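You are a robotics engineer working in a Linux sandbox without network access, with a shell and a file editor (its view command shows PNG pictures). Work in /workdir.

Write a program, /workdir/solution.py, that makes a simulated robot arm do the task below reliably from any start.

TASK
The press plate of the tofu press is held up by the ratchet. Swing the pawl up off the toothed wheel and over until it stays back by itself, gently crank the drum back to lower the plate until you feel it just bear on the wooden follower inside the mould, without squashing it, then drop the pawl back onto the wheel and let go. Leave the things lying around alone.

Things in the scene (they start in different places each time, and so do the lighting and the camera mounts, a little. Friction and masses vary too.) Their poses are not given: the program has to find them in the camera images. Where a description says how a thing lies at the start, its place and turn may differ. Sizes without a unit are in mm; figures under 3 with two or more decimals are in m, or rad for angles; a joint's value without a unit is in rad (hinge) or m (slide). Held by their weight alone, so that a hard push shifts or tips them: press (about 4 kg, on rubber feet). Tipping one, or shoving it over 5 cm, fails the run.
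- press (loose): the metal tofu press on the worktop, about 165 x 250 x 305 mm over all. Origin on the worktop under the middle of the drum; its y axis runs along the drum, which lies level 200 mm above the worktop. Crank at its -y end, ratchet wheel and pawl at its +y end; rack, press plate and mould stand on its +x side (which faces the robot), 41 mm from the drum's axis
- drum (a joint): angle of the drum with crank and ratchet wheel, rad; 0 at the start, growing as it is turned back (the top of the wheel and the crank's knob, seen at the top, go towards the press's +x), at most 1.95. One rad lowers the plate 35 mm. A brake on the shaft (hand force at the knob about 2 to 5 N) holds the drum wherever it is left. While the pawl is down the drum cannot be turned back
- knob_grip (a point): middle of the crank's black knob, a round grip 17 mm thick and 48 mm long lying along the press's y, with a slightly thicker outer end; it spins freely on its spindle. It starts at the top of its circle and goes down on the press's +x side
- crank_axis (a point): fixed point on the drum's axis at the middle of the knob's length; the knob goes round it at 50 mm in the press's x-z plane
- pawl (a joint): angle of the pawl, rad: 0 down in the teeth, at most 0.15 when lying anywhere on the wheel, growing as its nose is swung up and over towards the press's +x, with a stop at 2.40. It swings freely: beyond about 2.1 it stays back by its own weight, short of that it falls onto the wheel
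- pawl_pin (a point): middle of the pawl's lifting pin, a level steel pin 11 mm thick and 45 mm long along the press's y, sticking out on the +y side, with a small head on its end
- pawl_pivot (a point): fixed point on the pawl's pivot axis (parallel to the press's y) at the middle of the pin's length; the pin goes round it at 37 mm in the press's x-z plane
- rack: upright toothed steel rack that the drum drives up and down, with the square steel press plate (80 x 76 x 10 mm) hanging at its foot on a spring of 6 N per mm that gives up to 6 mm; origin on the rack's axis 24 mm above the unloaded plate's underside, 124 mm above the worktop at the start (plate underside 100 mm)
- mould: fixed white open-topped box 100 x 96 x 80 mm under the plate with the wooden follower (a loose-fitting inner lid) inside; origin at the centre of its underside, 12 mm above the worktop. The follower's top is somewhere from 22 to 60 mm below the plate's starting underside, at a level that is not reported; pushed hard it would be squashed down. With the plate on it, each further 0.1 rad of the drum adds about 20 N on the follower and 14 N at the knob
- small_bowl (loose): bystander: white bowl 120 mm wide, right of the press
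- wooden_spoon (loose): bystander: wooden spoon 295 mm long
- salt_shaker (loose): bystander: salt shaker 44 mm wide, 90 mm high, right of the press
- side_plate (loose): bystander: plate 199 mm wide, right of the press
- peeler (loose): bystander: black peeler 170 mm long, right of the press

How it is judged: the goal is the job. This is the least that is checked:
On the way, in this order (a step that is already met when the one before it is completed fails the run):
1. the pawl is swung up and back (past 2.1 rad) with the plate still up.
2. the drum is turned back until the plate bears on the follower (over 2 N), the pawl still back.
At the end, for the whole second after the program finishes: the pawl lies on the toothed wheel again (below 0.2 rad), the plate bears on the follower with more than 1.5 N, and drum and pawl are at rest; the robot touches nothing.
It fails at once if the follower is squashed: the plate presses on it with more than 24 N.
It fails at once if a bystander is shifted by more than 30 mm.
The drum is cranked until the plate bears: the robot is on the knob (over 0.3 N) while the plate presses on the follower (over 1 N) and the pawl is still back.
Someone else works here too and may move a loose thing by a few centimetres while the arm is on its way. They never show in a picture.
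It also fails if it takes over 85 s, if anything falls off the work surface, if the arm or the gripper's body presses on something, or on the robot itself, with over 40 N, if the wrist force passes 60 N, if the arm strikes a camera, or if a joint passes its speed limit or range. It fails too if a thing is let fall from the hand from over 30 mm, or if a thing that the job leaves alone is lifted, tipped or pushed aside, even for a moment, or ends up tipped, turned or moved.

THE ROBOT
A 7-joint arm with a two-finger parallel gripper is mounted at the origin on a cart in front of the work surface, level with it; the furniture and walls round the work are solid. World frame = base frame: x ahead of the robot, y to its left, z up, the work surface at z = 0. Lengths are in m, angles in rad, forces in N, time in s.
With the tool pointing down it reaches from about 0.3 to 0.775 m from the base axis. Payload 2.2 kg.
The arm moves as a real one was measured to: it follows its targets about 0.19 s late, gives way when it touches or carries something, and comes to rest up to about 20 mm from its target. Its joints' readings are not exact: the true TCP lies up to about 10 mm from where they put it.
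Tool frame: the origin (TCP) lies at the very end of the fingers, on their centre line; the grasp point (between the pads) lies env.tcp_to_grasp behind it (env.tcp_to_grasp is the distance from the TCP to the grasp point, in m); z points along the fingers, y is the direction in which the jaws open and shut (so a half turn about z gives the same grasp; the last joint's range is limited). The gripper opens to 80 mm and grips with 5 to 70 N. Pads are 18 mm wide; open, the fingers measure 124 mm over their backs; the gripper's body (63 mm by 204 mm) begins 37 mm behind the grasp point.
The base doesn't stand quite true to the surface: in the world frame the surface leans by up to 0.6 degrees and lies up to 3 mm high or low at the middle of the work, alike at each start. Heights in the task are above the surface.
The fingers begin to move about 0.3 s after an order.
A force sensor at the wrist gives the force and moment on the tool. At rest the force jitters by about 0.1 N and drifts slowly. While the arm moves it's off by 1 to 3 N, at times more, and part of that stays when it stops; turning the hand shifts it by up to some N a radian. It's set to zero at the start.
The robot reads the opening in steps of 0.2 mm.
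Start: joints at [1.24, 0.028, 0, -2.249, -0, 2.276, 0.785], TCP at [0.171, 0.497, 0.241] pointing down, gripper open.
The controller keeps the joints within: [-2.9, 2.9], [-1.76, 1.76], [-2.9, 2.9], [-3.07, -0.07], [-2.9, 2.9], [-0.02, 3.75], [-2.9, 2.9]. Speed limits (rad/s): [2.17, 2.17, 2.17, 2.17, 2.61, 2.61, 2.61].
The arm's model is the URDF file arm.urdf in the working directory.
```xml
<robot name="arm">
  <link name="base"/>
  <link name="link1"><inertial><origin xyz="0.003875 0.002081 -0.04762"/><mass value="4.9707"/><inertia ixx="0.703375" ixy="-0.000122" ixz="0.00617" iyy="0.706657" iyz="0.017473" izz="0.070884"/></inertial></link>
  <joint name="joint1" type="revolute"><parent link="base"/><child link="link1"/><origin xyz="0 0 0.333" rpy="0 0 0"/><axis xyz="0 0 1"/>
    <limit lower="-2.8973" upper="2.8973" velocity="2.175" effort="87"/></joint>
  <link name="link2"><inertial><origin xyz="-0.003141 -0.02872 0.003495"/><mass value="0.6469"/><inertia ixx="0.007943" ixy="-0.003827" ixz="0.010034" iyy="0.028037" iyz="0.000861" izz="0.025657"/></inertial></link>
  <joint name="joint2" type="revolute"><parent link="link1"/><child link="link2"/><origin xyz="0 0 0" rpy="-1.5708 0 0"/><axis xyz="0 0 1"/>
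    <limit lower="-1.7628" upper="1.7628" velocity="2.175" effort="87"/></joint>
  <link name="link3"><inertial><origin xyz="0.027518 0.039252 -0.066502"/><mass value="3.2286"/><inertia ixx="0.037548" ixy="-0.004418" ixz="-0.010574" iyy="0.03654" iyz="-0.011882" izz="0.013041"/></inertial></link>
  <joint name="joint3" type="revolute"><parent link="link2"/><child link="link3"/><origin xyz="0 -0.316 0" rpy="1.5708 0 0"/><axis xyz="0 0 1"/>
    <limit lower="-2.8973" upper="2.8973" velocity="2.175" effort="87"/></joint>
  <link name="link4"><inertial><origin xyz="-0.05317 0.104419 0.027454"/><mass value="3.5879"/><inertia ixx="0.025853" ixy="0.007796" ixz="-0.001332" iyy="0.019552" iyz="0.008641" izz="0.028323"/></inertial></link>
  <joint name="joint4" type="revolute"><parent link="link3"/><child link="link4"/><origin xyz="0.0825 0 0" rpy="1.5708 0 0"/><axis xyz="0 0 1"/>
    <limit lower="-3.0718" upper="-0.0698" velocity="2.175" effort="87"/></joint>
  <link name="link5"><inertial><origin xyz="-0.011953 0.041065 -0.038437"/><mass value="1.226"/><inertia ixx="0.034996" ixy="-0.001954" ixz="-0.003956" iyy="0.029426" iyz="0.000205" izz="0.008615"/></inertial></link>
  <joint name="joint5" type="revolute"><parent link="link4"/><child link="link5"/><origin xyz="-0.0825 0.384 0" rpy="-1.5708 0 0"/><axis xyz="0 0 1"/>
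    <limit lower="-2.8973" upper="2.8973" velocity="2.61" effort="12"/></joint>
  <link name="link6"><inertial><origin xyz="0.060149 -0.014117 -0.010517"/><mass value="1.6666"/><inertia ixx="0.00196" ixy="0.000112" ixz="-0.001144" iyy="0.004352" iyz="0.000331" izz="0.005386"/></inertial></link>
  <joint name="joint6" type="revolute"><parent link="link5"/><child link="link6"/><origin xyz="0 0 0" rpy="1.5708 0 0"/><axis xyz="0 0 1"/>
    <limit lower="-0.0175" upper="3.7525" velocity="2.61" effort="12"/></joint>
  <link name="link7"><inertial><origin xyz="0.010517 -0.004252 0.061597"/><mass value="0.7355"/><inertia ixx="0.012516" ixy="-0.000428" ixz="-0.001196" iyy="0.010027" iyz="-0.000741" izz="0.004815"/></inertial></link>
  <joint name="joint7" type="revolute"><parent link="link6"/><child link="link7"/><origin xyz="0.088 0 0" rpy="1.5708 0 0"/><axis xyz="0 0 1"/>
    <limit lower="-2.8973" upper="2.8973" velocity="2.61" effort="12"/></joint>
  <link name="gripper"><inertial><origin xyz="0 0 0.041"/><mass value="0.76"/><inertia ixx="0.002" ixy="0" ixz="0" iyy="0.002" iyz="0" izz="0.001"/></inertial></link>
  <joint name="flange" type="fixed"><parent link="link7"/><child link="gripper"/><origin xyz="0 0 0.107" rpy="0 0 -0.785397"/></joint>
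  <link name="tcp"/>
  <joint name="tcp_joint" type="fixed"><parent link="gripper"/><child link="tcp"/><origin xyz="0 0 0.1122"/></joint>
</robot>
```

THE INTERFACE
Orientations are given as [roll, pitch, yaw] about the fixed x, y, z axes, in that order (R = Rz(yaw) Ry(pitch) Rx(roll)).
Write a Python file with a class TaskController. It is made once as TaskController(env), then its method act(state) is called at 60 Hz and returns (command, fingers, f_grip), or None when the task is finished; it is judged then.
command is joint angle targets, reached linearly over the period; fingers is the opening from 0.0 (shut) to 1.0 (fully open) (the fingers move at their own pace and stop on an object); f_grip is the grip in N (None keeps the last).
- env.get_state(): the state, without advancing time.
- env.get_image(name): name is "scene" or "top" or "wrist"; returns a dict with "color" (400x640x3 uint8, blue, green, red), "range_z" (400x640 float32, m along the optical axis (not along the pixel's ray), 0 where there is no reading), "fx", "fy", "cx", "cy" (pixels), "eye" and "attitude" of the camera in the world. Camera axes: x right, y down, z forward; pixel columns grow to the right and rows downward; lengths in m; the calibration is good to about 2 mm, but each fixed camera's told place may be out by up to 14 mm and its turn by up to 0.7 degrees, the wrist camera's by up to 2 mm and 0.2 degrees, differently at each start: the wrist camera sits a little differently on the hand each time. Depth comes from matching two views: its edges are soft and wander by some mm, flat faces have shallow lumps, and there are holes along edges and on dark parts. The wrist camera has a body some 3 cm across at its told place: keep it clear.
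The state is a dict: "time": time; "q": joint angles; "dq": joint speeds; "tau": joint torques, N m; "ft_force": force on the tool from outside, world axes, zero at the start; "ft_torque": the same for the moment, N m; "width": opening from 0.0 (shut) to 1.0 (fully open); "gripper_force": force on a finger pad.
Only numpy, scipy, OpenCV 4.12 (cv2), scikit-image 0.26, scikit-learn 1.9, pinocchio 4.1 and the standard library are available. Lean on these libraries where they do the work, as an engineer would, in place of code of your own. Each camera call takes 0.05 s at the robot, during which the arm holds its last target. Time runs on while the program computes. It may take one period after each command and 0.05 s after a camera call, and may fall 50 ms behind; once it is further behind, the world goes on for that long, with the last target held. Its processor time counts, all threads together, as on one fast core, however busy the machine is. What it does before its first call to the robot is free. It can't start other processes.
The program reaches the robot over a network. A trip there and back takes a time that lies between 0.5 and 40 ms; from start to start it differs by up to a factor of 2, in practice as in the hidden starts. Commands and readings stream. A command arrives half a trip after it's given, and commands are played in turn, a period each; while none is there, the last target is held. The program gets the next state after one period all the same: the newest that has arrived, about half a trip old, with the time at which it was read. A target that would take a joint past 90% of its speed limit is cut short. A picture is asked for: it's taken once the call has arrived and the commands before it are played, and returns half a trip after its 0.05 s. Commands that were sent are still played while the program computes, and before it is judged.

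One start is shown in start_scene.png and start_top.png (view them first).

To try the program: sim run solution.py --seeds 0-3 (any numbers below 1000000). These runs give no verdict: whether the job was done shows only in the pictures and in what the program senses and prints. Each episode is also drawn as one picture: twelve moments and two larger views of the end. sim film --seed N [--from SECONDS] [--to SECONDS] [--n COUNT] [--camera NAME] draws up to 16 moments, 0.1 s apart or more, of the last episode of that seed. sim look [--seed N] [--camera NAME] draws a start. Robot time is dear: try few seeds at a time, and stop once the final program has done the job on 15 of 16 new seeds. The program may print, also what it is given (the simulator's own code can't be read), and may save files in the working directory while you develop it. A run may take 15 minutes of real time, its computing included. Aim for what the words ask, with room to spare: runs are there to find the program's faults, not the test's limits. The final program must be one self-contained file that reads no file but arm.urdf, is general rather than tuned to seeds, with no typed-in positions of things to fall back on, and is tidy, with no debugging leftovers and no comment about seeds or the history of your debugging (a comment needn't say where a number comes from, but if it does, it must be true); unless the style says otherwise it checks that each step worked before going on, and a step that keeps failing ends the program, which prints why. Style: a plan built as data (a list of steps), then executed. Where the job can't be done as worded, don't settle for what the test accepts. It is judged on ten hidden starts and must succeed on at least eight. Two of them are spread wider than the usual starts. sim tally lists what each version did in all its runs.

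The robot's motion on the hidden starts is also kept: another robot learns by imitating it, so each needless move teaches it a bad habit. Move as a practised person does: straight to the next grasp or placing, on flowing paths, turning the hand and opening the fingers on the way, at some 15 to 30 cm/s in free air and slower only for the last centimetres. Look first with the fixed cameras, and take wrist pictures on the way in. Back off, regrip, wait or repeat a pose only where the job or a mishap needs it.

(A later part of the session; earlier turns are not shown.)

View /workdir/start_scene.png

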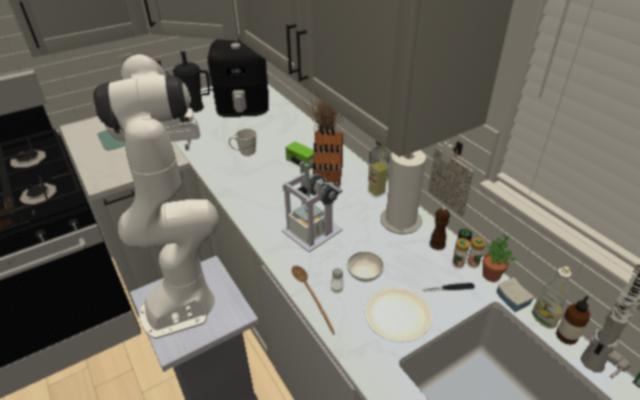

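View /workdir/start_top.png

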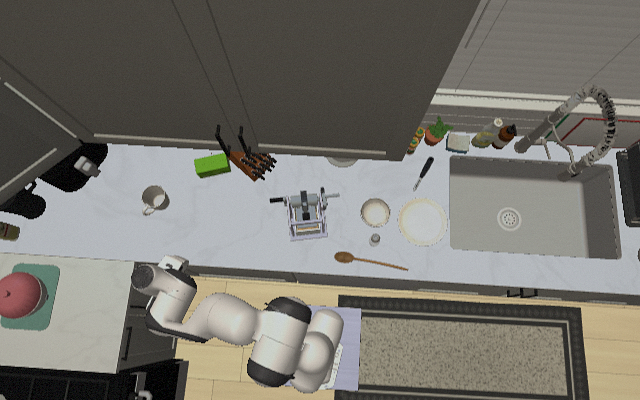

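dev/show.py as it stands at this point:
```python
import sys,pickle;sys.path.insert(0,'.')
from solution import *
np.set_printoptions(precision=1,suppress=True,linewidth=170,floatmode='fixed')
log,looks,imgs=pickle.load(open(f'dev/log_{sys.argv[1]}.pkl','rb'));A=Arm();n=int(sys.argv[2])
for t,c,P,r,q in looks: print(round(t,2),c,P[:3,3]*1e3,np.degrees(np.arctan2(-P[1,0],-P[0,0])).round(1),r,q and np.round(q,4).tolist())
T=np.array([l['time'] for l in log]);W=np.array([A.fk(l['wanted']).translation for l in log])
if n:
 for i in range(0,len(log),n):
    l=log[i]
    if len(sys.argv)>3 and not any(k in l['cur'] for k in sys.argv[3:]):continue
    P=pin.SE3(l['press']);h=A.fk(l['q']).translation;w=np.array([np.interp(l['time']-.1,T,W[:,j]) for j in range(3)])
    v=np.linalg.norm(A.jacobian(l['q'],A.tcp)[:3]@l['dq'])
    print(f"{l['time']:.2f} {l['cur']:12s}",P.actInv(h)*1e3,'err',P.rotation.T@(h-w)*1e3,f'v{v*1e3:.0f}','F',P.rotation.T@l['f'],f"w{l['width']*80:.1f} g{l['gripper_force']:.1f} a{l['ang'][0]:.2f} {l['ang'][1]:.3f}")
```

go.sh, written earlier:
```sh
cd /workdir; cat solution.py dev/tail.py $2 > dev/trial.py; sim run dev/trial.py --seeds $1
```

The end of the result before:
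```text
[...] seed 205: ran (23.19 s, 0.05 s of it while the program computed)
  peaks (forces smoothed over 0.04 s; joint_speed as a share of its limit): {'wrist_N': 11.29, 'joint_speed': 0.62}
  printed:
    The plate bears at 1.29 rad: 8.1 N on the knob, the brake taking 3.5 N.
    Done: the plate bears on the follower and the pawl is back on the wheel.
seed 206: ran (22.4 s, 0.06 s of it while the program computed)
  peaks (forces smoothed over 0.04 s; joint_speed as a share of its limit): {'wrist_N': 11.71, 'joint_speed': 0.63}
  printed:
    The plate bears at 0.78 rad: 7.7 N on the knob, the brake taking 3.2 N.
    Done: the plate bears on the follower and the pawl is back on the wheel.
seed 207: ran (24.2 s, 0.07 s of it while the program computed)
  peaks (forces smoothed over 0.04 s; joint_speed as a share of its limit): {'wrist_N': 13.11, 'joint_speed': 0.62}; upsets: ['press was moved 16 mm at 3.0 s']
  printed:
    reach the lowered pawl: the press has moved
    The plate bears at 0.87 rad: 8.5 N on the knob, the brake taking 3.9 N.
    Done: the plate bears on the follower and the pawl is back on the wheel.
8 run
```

```bash
cd /workdir; sim run solution.py --seeds 208-215 | grep -v picture; python - <<'E'
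import cv2,glob,numpy as np
T=[];W=[]
for s in range(200,216):
    im=cv2.imread(sorted(glob.glob(f'pics/film_*_{s}.png'))[-1]);w=cv2.resize(im[675:,:600],(400,300));cv2.putText(w,str(s),(5,290),0,.7,(0,0,255),2);W.append(w)
    t=cv2.resize(im[675+130:675+330,600+150:600+450],(400,267));cv2.putText(t,str(s),(5,260),0,.7,(0,0,255),2);T.append(t)
g=lambda L:np.vstack([np.hstack(L[i:i+4]) for i in range(0,16,4)])
cv2.imwrite('dev/a.png',g(W));cv2.imwrite('dev/b.png',g(T))
E
```

View /workdir/dev/a.png

View /workdir/dev/b.png

```text
seed 208: ran (24.0 s, 0.07 s of it while the program computed)
  peaks (forces smoothed over 0.04 s; joint_speed as a share of its limit): {'wrist_N': 11.63, 'joint_speed': 0.62}
  printed:
    The plate bears at 0.75 rad: 7.3 N on the knob, the brake taking 2.7 N.
    Done: the plate bears on the follower and the pawl is back on the wheel.
seed 209: ran (24.27 s, 0.06 s of it while the program computed)
  peaks (forces smoothed over 0.04 s; joint_speed as a share of its limit): {'wrist_N': 13.29, 'joint_speed': 0.62}
  printed:
    The plate bears at 1.58 rad: 8.0 N on the knob, the brake taking 3.3 N.
    Done: the plate bears on the follower and the pawl is back on the wheel.
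seed 210: ran (32.54 s, 0.07 s of it while the program computed)
  peaks (forces smoothed over 0.04 s; joint_speed as a share of its limit): {'wrist_N': 12.84, 'joint_speed': 0.61}; upsets: ['press was moved 23 mm at 14.3 s']
  printed:
    crank until the plate bears: the crank knob is not in the fingers (10.6 mm)
    grip the knob: the crank knob is not in the fingers (10.4 mm)
    The plate bears at 1.72 rad: 8.3 N on the knob, the brake taking 3.6 N.
    Done: the plate bears on the follower and the pawl is back on the wheel.
seed 211: ran (24.52 s, 0.07 s of it while the program computed)
  peaks (forces smoothed over 0.04 s; joint_speed as a share of its limit): {'wrist_N': 12.38, 'joint_speed': 0.63}
  printed:
    The plate bears at 1.39 rad: 8.3 N on the knob, the brake taking 3.6 N.
    Done: the plate bears on the follower and the pawl is back on the wheel.
seed 212: ran (24.3 s, 0.05 s of it while the program computed)
  peaks (forces smoothed over 0.04 s; joint_speed as a share of its limit): {'wrist_N': 13.96, 'joint_speed': 0.63}
  printed:
    The plate bears at 1.55 rad: 8.2 N on the knob, the brake taking 3.2 N.
    Done: the plate bears on the follower and the pawl is back on the wheel.
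seed 213: ran (23.45 s, 0.06 s of it while the program computed)
  peaks (forces smoothed over 0.04 s; joint_speed as a share of its limit): {'wrist_N': 12.08, 'joint_speed': 0.62}
  printed:
    The plate bears at 1.32 rad: 7.2 N on the knob, the brake taking 2.7 N.
    Done: the plate bears on the follower and the pawl is back on the wheel.
seed 214: ran (27.33 s)
  peaks (forces smoothed over 0.04 s; joint_speed as a share of its limit): {'wrist_N': 13.25, 'joint_speed': 0.63}; upsets: ['press was moved 24 mm at 13.1 s']
  printed:
    crank until the plate bears: the crank knob is not in the fingers (12.2 mm)
    The plate bears at 1.23 rad: 7.0 N on the knob, the brake taking 2.4 N.
    Done: the plate bears on the follower and the pawl is back on the wheel.
seed 215: ran (24.3 s, 0.07 s of it while the program computed)
  peaks (forces smoothed over 0.04 s; joint_speed as a share of its limit): {'wrist_N': 15.28, 'joint_speed': 0.63}; upsets: ['press was moved 25 mm at 4.1 s']
  printed:
    The plate bears at 1.19 rad: 8.5 N on the knob, the brake taking 3.7 N.
    Done: the plate bears on the follower and the pawl is back on the wheel.
8 run
```

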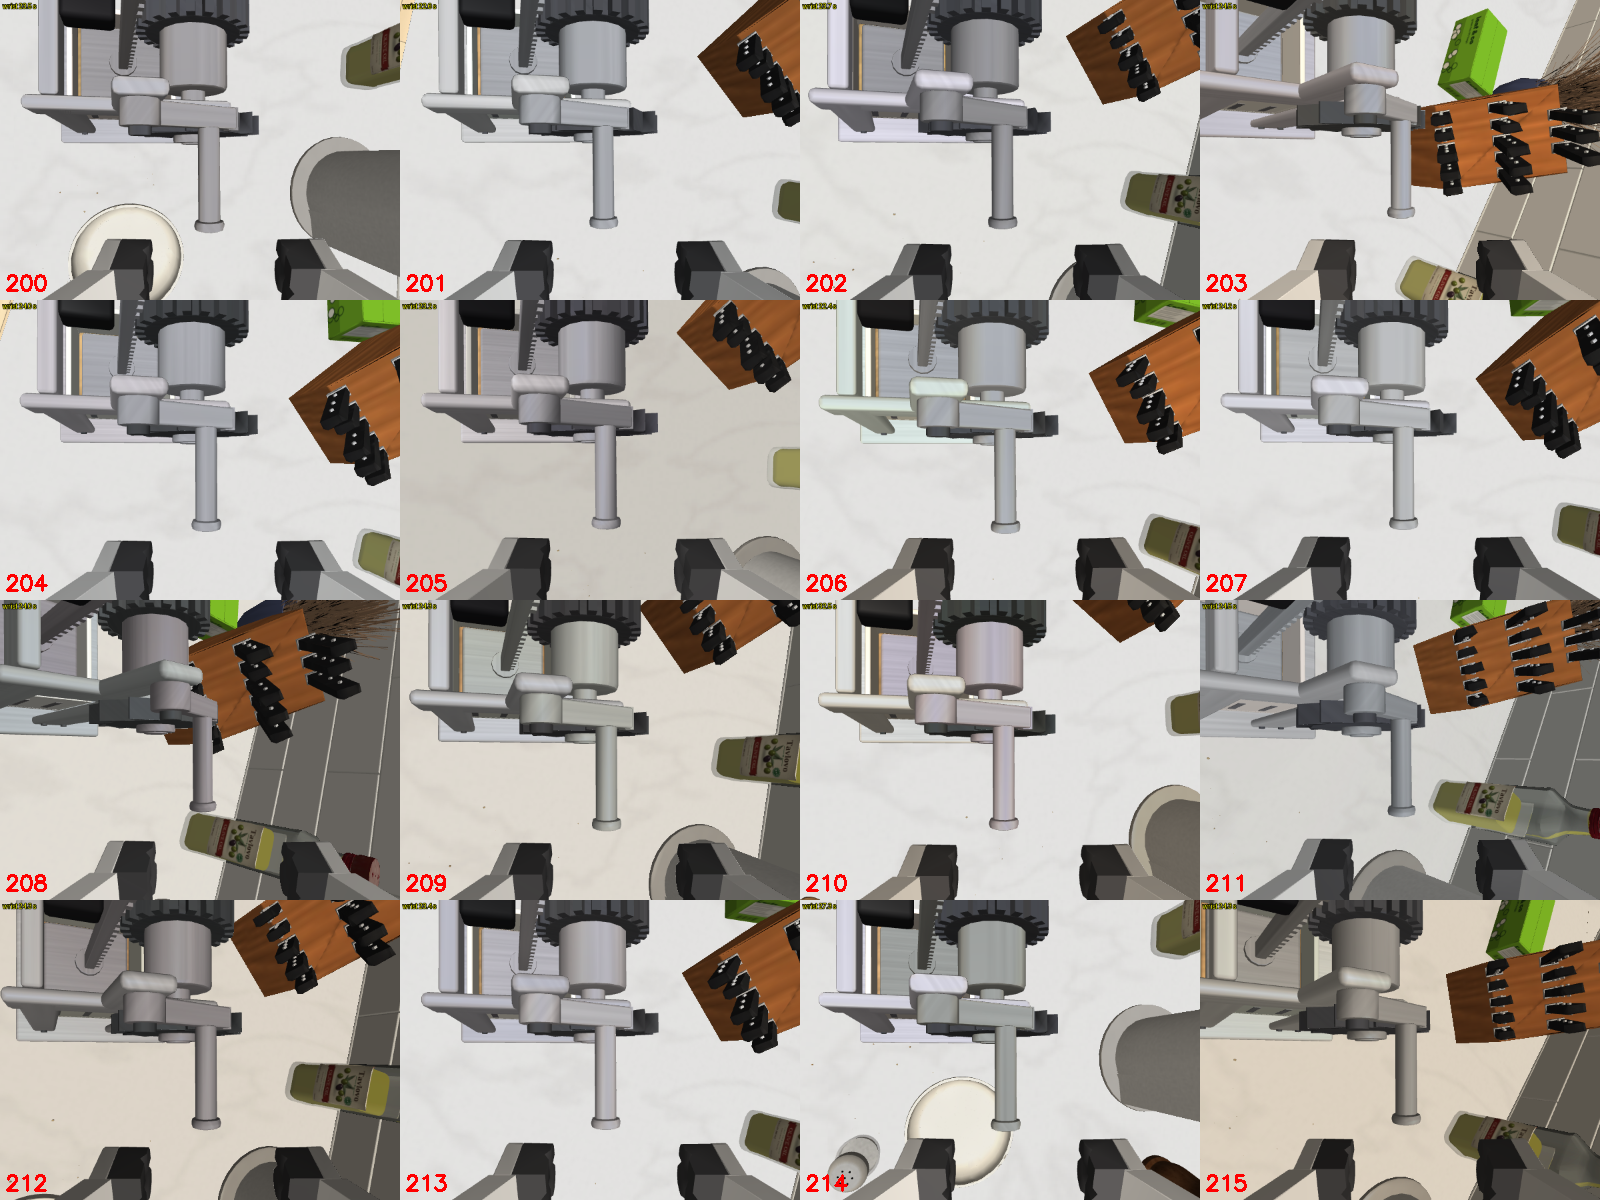

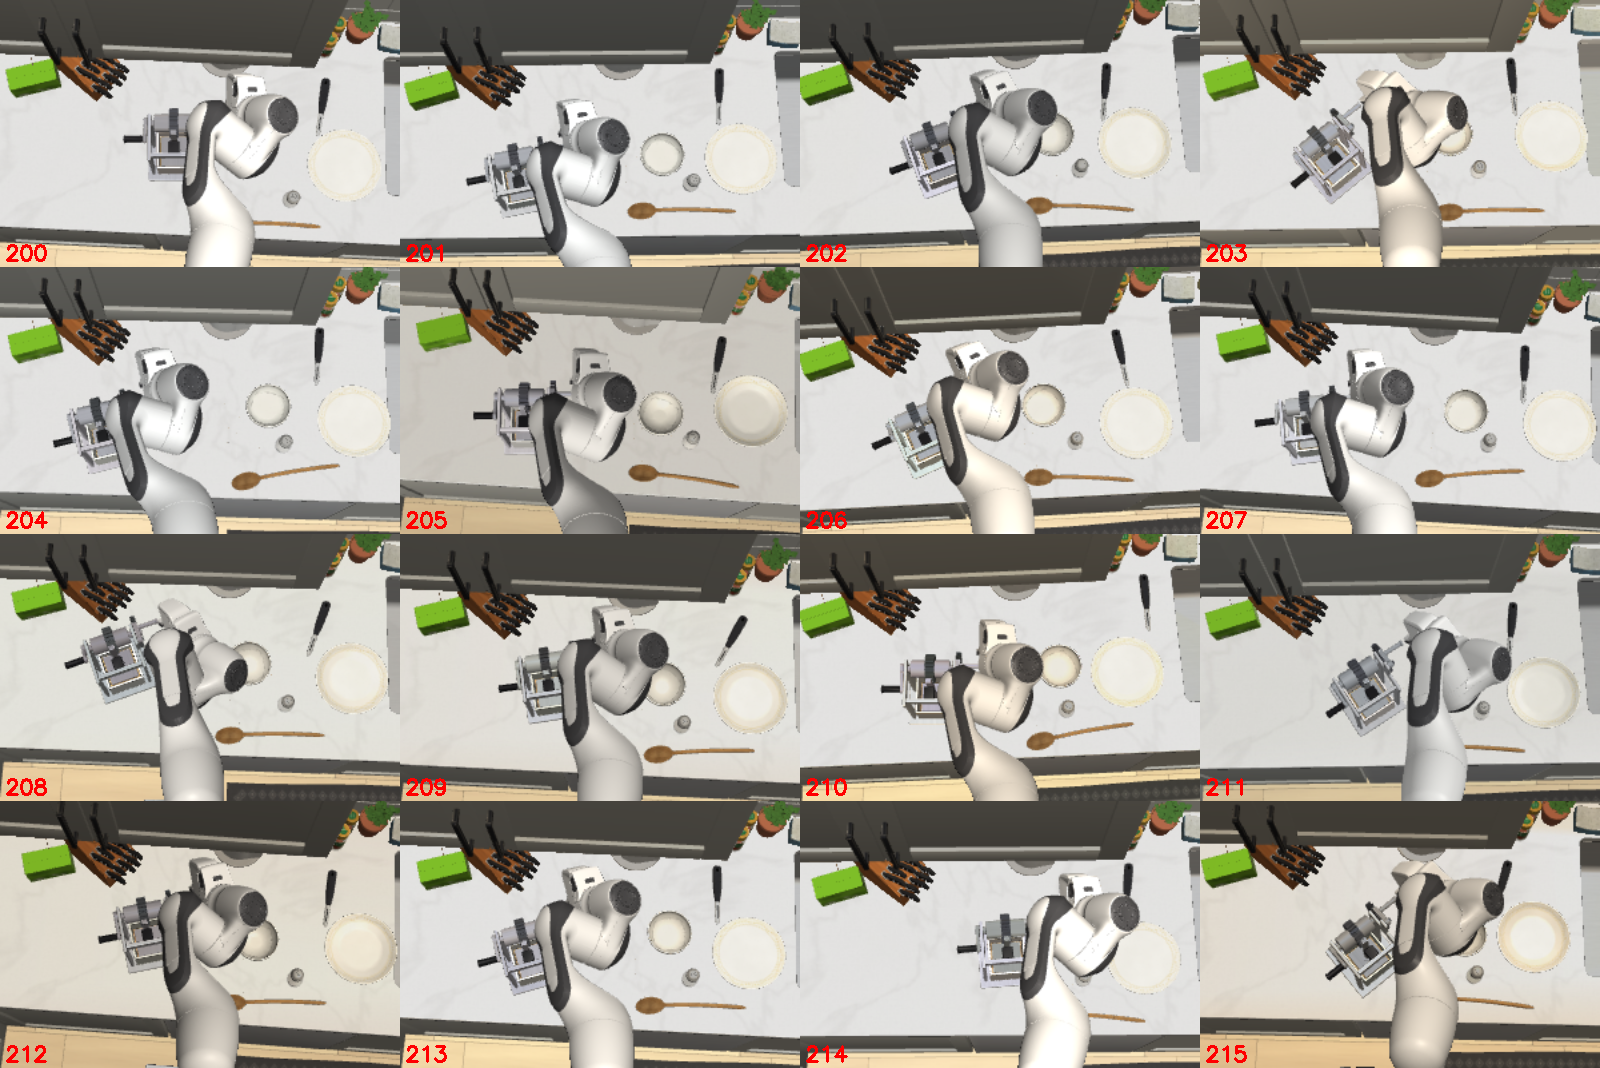

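```bash
cd /workdir; sim film --seed 210 --from 14.1 --to 20.1 --n 16 --camera wrist;  sim film --seed 214 --from 12.9 --to 13.6 --n 8 --camera wrist
```

```text
picture: /workdir/pics/part_4_210.png
picture: /workdir/pics/part_5_214.png
```

View /workdir/pics/part_4_210.png

View /workdir/pics/part_5_214.png

```bash
cd /workdir; bash dev/go.sh 210-210 | grep -v picture; python dev/show.py 15 6 cran | awk '$1>13.8 || /\{|None/'
```

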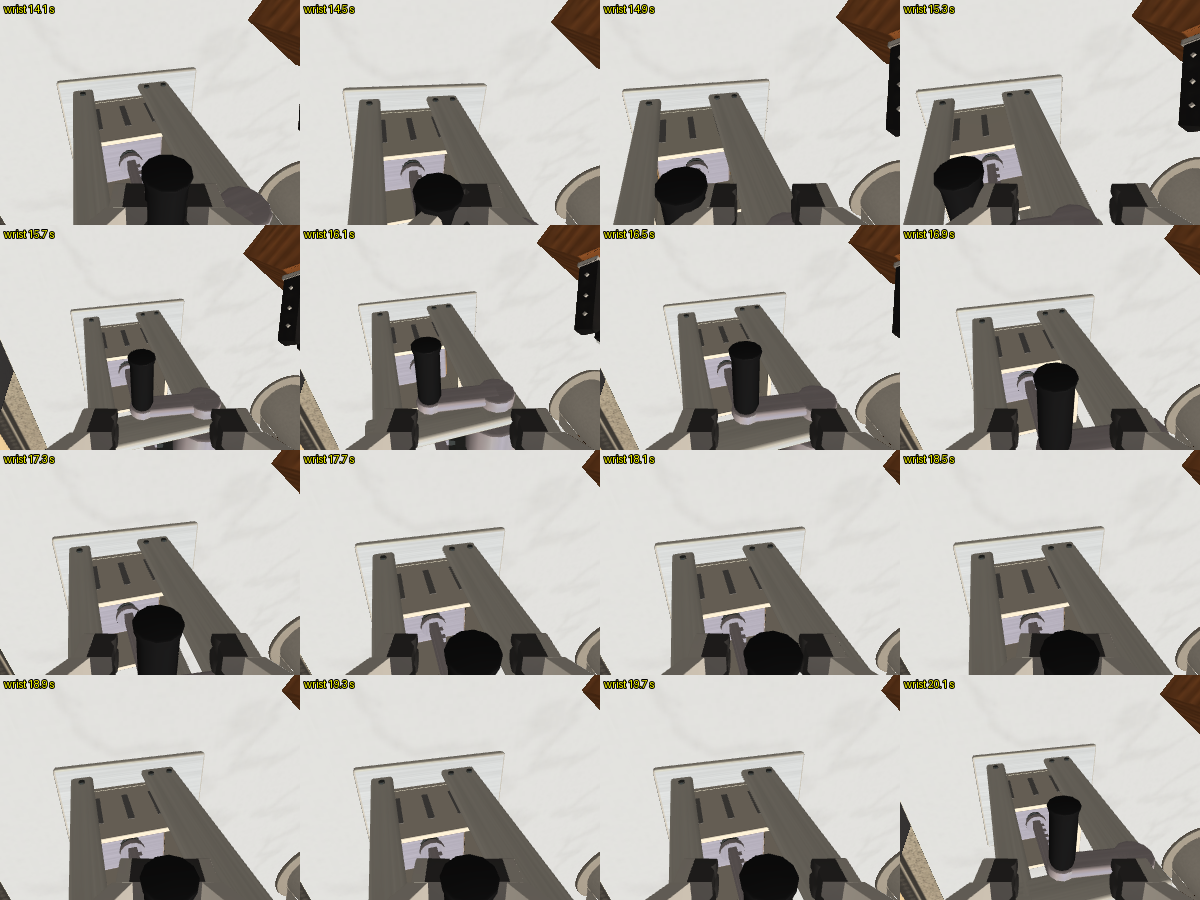

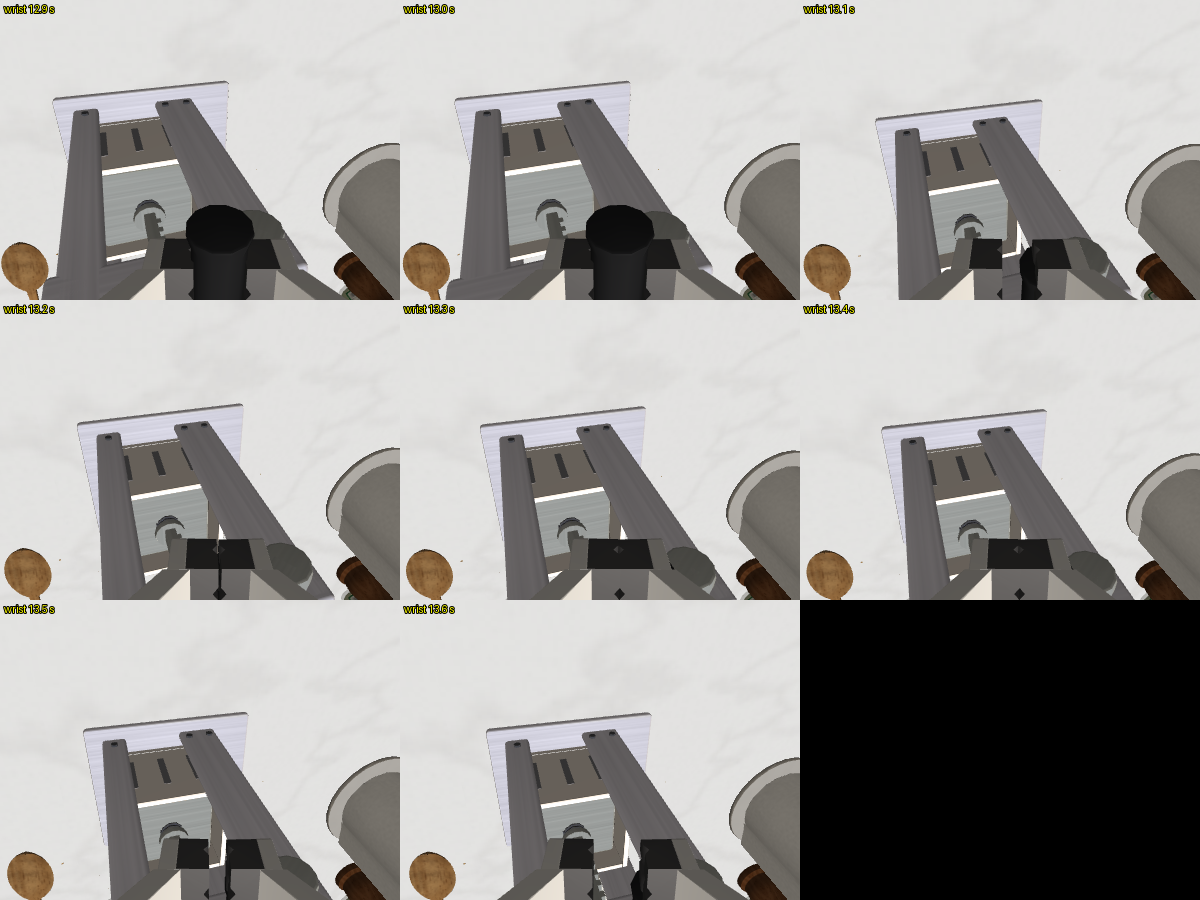

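```text
seed 210: ran (28.23 s, 0.09 s of it while the program computed)
  peaks (forces smoothed over 0.04 s; joint_speed as a share of its limit): {'wrist_N': 11.56, 'joint_speed': 0.62}; upsets: ['press was moved 23 mm at 14.3 s']
  printed:
    crank until the plate bears: the crank knob is not in the fingers (10.6 mm)
    The plate bears at 1.73 rad: 8.0 N on the knob, the brake taking 3.5 N.
    Done: the plate bears on the follower and the pawl is back on the wheel.
    log 15 tilts [15. 15.]
1 run
2.15 reach:pawl [514.9 176.7   4.0] -1.8 {'pawl pin': 0.01, 'crank knob': -0.01} [0.8621, 0.8638]
2.71 reach:pawl [512.2 171.4  -0.1] -2.2 {'pawl pin': 0.01} [0.831, 0.831]
3.23 reach:pawl [511.2 171.5  -0.4] -2.1 {'pawl pin': 0.0} [0.8112, 0.8112]
3.77 reach:pawl [510.4 171.5  -0.5] -1.7 {} [0.8042, 0.8042]
7.42 reach:cran [512.6 172.4   0.9] -2.3 {'pawl pin': 2.37} [0.8534, 0.8534]
8.43 reach:cran [518.2 181.9   5.6] -1.6 {'crank knob': -0.01} [0.9178, 0.9178]
8.94 reach:cran [515.9 182.1   4.6] -1.5 {'crank knob': -0.01} [0.939, 0.939]
9.48 reach:cran [518.3 181.4   4.3] -1.5 {} [0.9528, 0.9528]
16.04 reach:cran [494.6 176.0   4.5] 0.9 {'crank knob': 1.67} [0.3864, 0.7552]
17.13 reach:cran [491.6 178.0  -7.8] 1.2 {} [0.9364, 0.9373]
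21.65 reach:pawl [491.5 165.1   2.1] 0.3 {'crank knob': 1.73} [0.8623, 0.8623]
22.23 reach:pawl [490.1 163.8  -0.1] 0.0 {'pawl pin': 2.37} [0.8456, 0.8456]
22.77 reach:pawl [489.2 164.6   0.1] -0.0 {} [0.8372, 0.8372]
26.88 withdraw: [488.4 162.6  -1.4] 0.3 {'pawl pin': 0.1} [0.8142, 0.8142]
13.82 crank:       [ 46.5 -99.6 208.4] err [ 0.9 -1.8  7.7] v26 F [ 2.7 -0.2  4.7] w15.5 g30.0 a2.37 1.223
13.93 crank:       [ 47.3 -99.7 205.9] err [ 1.5 -1.8  7.3] v25 F [ 3.1 -0.2  4.7] w15.5 g30.0 a2.37 1.273
14.03 crank:       [ 48.1 -99.7 203.5] err [ 2.0 -1.9  6.8] v25 F [3.3 0.1 4.4] w15.5 g30.0 a2.37 1.322
14.12 crank:       [ 48.7 -99.8 201.0] err [ 2.4 -1.9  6.4] v24 F [ 3.8 -0.1  4.3] w15.5 g30.0 a2.37 1.371
14.22 crank:       [ 49.1 -99.8 198.6] err [ 2.8 -2.0  5.9] v25 F [ 4.1 -0.2  3.8] w15.5 g30.0 a2.37 1.420
14.32 crank:       [ 49.5 -99.9 196.1] err [ 3.1 -2.0  5.5] v26 F [4.1 0.4 3.8] w15.5 g30.0 a2.37 1.467
14.43 crank:       [ 51.5 -97.6 192.5] err [5.2 0.3 3.8] v54 F [4.8 4.7 3.5] w2.6 g5.0 a2.37 1.476
14.53 crank:       [ 50.4 -94.2 191.2] err [4.1 3.6 2.9] v41 F [0.3 4.1 2.2] w0.4 g1.8 a2.37 1.476
14.62 crank:       [ 48.0 -93.1 192.3] err [1.8 4.7 3.9] v26 F [-3.2  1.9  0.9] w0.4 g2.4 a2.37 1.476
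14.72 crank:       [ 44.7 -92.9 193.9] err [-1.6  4.9  5.5] v60 F [-6.6  1.7  0.1] w3.1 g4.4 a2.37 1.476
14.82 crank:       [ 39.0 -92.7 196.9] err [-7.3  5.1  8.6] v50 F [-8.4  2.1  2.1] w12.0 g3.2 a2.37 1.476
14.93 crank:       [ 35.3 -92.5 199.7] err [-11.0   5.4  11.3] v45 F [-9.7  2.4  4.2] w21.8 g4.9 a2.37 1.476
15.03 reach:cran   [ 33.1 -92.3 201.2] err [-13.2   5.5  12.9] v15 F [0.0 0.0 0.0] w31.6 g5.3 a2.37 1.476
15.12 reach:cran   [ 32.2 -92.5 201.8] err [-14.0   5.4  13.4] v4 F [0.0 0.0 0.0] w39.9 g4.8 a2.37 1.476
15.22 reach:cran   [ 32.3 -92.7 201.8] err [-14.1   5.3  12.6] v8 F [0.0 0.0 0.0] w41.6 g5.3 a2.37 1.476
15.32 reach:cran   [ 33.1 -93.8 202.0] err [-14.4   5.1   8.6] v20 F [0.0 0.0 0.0] w41.8 g4.9 a2.37 1.476
15.43 reach:cran   [ 36.3 -95.2 204.8] err [-13.8   5.8   1.5] v79 F [0.0 0.0 0.0] w42.0 g4.6 a2.37 1.476
15.53 reach:cran   [ 44.3 -99.7 215.0] err [-9.9  5.0 -4.8] v218 F [0.0 0.0 0.0] w42.0 g0.0 a2.37 1.476
15.62 reach:cran   [  59.6 -112.2  231.5] err [ 0.2 -3.2 -8.7] v276 F [0.0 0.0 0.0] w42.0 g0.0 a2.37 1.476
15.72 reach:cran   [  73.3 -122.4  249.9] err [ 9.1 -9.3 -9.3] v218 F [0.0 0.0 0.0] w42.0 g0.0 a2.37 1.476
15.82 reach:cran   [  80.2 -125.9  264.7] err [ 12.6 -10.0  -7.8] v122 F [0.0 0.0 0.0] w42.0 g0.0 a2.37 1.476
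15.93 reach:cran   [  81.2 -124.1  273.7] err [11.5 -7.2 -6.1] v61 F [0.0 0.0 0.0] w42.0 g0.0 a2.37 1.476
16.02 reach:cran   [  77.8 -118.4  269.5] err [10.1 -3.5 -2.2] v132 F [0.0 0.0 0.0] w42.0 g0.0 a2.37 1.476
16.18 reach:cran   [  41.3 -115.7  247.4] err [ 2.7  3.8 -8.0] v165 F [0.0 0.0 0.0] w42.0 g0.0 a2.37 1.670
16.28 reach:cran   [  39.0 -111.8  237.7] err [ -0.2   5.7 -11.4] v51 F [-1.2  0.8 -0.6] w42.0 g0.0 a2.37 1.670
16.38 reach:cran   [  43.2 -111.6  235.6] err [-0.7  3.5 -8.1] v61 F [-0.2 -0.5  0.2] w42.0 g0.0 a2.37 1.670
16.48 reach:cran   [  49.7 -111.9  236.6] err [ 0.3  1.2 -3.7] v67 F [ 0.5 -0.4  0.7] w42.0 g0.0 a2.37 1.670
16.58 reach:cran   [  54.6 -111.6  236.0] err [ 1.8 -0.9  1.9] v58 F [ 0.8 -0.3  2.1] w42.0 g0.0 a2.37 1.670
16.68 reach:cran   [  56.0 -109.2  227.9] err [ 2.7 -1.6  4.2] v107 F [ 1.1 -0.7  1.5] w42.0 g0.0 a2.37 1.670
16.78 reach:cran   [  55.1 -105.8  217.3] err [ 2.6 -0.9  3.9] v112 F [0.6 0.1 1.3] w42.0 g0.0 a2.37 1.670
16.88 reach:cran   [  53.0 -102.8  207.3] err [ 1.9 -0.3  2.9] v100 F [ 1.1 -0.3  1.2] w42.0 g0.0 a2.37 1.670
16.98 reach:cran   [  50.8 -100.7  198.9] err [1.1 0.0 1.8] v79 F [ 0.3 -0.0  1.1] w42.0 g0.0 a2.37 1.670
17.08 reach:cran   [ 49.2 -99.3 192.4] err [0.7 0.1 0.9] v57 F [-0.2 -0.4  0.9] w42.0 g0.0 a2.37 1.670
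17.25 reach:cran   [ 45.8 -97.4 197.8] err [ 0.7  0.0 -0.4] v19 F [-0.0 -0.6  0.7] w42.0 g0.0 a2.37 1.670
17.35 reach:cran   [ 45.8 -97.3 196.9] err [ 0.6 -0.0 -0.4] v4 F [ 0.4 -0.4  0.8] w42.0 g0.0 a2.37 1.670
17.45 reach:cran   [ 45.8 -97.7 195.9] err [ 0.3 -0.4  1.1] v20 F [ 0.3 -0.4  1.3] w42.0 g0.0 a2.37 1.670
17.55 reach:cran   [ 46.1 -98.4 193.4] err [ 0.0 -0.8  1.5] v30 F [ 0.2 -0.5  1.1] w42.0 g0.0 a2.37 1.670
17.65 reach:cran   [ 46.5 -98.9 190.5] err [ 0.0 -1.2  1.1] v29 F [ 0.2 -0.3  1.0] w42.0 g0.0 a2.37 1.670
17.75 grip:cran    [ 46.8 -99.3 188.2] err [ 0.0 -1.5  0.4] v19 F [ 0.3 -0.0  0.9] w42.0 g0.0 a2.37 1.670
17.85 grip:cran    [ 47.0 -99.4 187.2] err [ 0.1 -1.6 -0.1] v2 F [ 0.6 -0.4  0.8] w42.0 g0.0 a2.37 1.670
17.95 grip:cran    [ 47.0 -99.4 187.2] err [ 0.1 -1.6 -0.1] v1 F [ 0.4 -0.2  1.0] w42.0 g0.0 a2.37 1.670
18.05 grip:cran    [ 47.0 -99.4 187.2] err [ 0.1 -1.6 -0.1] v1 F [ 0.6 -0.2  0.8] w37.9 g0.0 a2.37 1.670
18.15 grip:cran    [ 46.9 -99.2 187.2] err [ 0.0 -1.4 -0.1] v2 F [0.0 0.0 0.0] w28.7 g0.0 a2.37 1.670
18.25 grip:cran    [ 46.7 -99.0 187.2] err [-0.1 -1.2 -0.1] v3 F [-0.1  0.0  0.0] w18.9 g0.0 a2.37 1.670
18.35 crank:       [ 46.7 -98.9 187.2] err [-0.2 -1.1 -0.2] v1 F [ 0.5 -0.3 -0.8] w14.7 g30.0 a2.37 1.670
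18.45 crank:       [ 46.7 -98.9 187.1] err [-0.1 -1.1  0.0] v2 F [ 0.2 -0.3 -0.8] w14.7 g30.0 a2.37 1.672
18.55 crank:       [ 46.6 -98.9 187.0] err [-0.1 -1.1  1.2] v3 F [ 0.9 -0.5  1.6] w14.7 g30.0 a2.37 1.674
18.65 crank:       [ 46.4 -98.9 186.5] err [ 0.0 -1.1  2.6] v10 F [ 3.1 -0.2  2.7] w14.7 g30.0 a2.37 1.685
18.75 crank:       [ 46.3 -98.9 185.6] err [ 0.3 -1.2  3.7] v5 F [3.0 0.2 3.8] w14.7 g30.0 a2.37 1.703
18.85 crank:       [ 46.2 -98.9 185.3] err [ 0.6 -1.2  5.4] v2 F [4.5 0.4 5.1] w14.7 g30.0 a2.37 1.709
18.95 crank:       [ 46.1 -99.0 185.0] err [ 1.1 -1.2  6.9] v6 F [5.2 0.6 5.9] w14.7 g30.0 a2.37 1.716
19.05 crank:       [ 46.0 -99.0 184.5] err [ 1.6 -1.2  8.4] v5 F [5.5 0.7 7.1] w14.7 g30.0 a2.37 1.726
19.15 crank:       [ 45.9 -99.0 184.1] err [ 2.1 -1.2  9.8] v5 F [6.5 1.1 8.0] w14.7 g30.0 a2.37 1.735
19.25 crank:       [ 45.9 -99.0 184.1] err [ 0.9 -1.2  6.2] v1 F [6.7 1.1 7.1] w14.7 g30.0 a2.37 1.735
19.35 crank:       [ 45.9 -99.0 184.2] err [-0.3 -1.2  1.5] v3 F [5.9 0.9 5.8] w14.7 g30.0 a2.37 1.732
19.45 crank:       [ 46.0 -99.0 184.4] err [-0.9 -1.2 -3.3] v2 F [4.2 0.3 2.3] w14.7 g30.0 a2.37 1.729
19.55 release:cran [ 46.1 -99.0 184.5] err [-1.0 -1.3 -6.4] v1 F [2.5 1.2 0.2] w14.7 g30.0 a2.37 1.728
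19.65 release:cran [ 46.1 -99.0 184.5] err [-1.0 -1.2 -6.7] v1 F [ 1.8  1.2 -0.6] w14.7 g30.0 a2.37 1.728
19.75 release:cran [ 46.1 -99.0 184.5] err [-1.0 -1.2 -6.7] v1 F [ 2.0  1.1 -0.6] w14.7 g30.0 a2.37 1.728
19.85 release:cran [ 46.0 -99.0 184.7] err [-1.1 -1.2 -6.5] v7 F [ 0.8  0.4 -0.2] w18.5 g0.0 a2.37 1.728
19.95 release:cran [ 45.8 -99.2 185.6] err [-1.3 -1.4 -5.6] v10 F [-0.0 -0.2  0.0] w27.7 g0.0 a2.37 1.728
```

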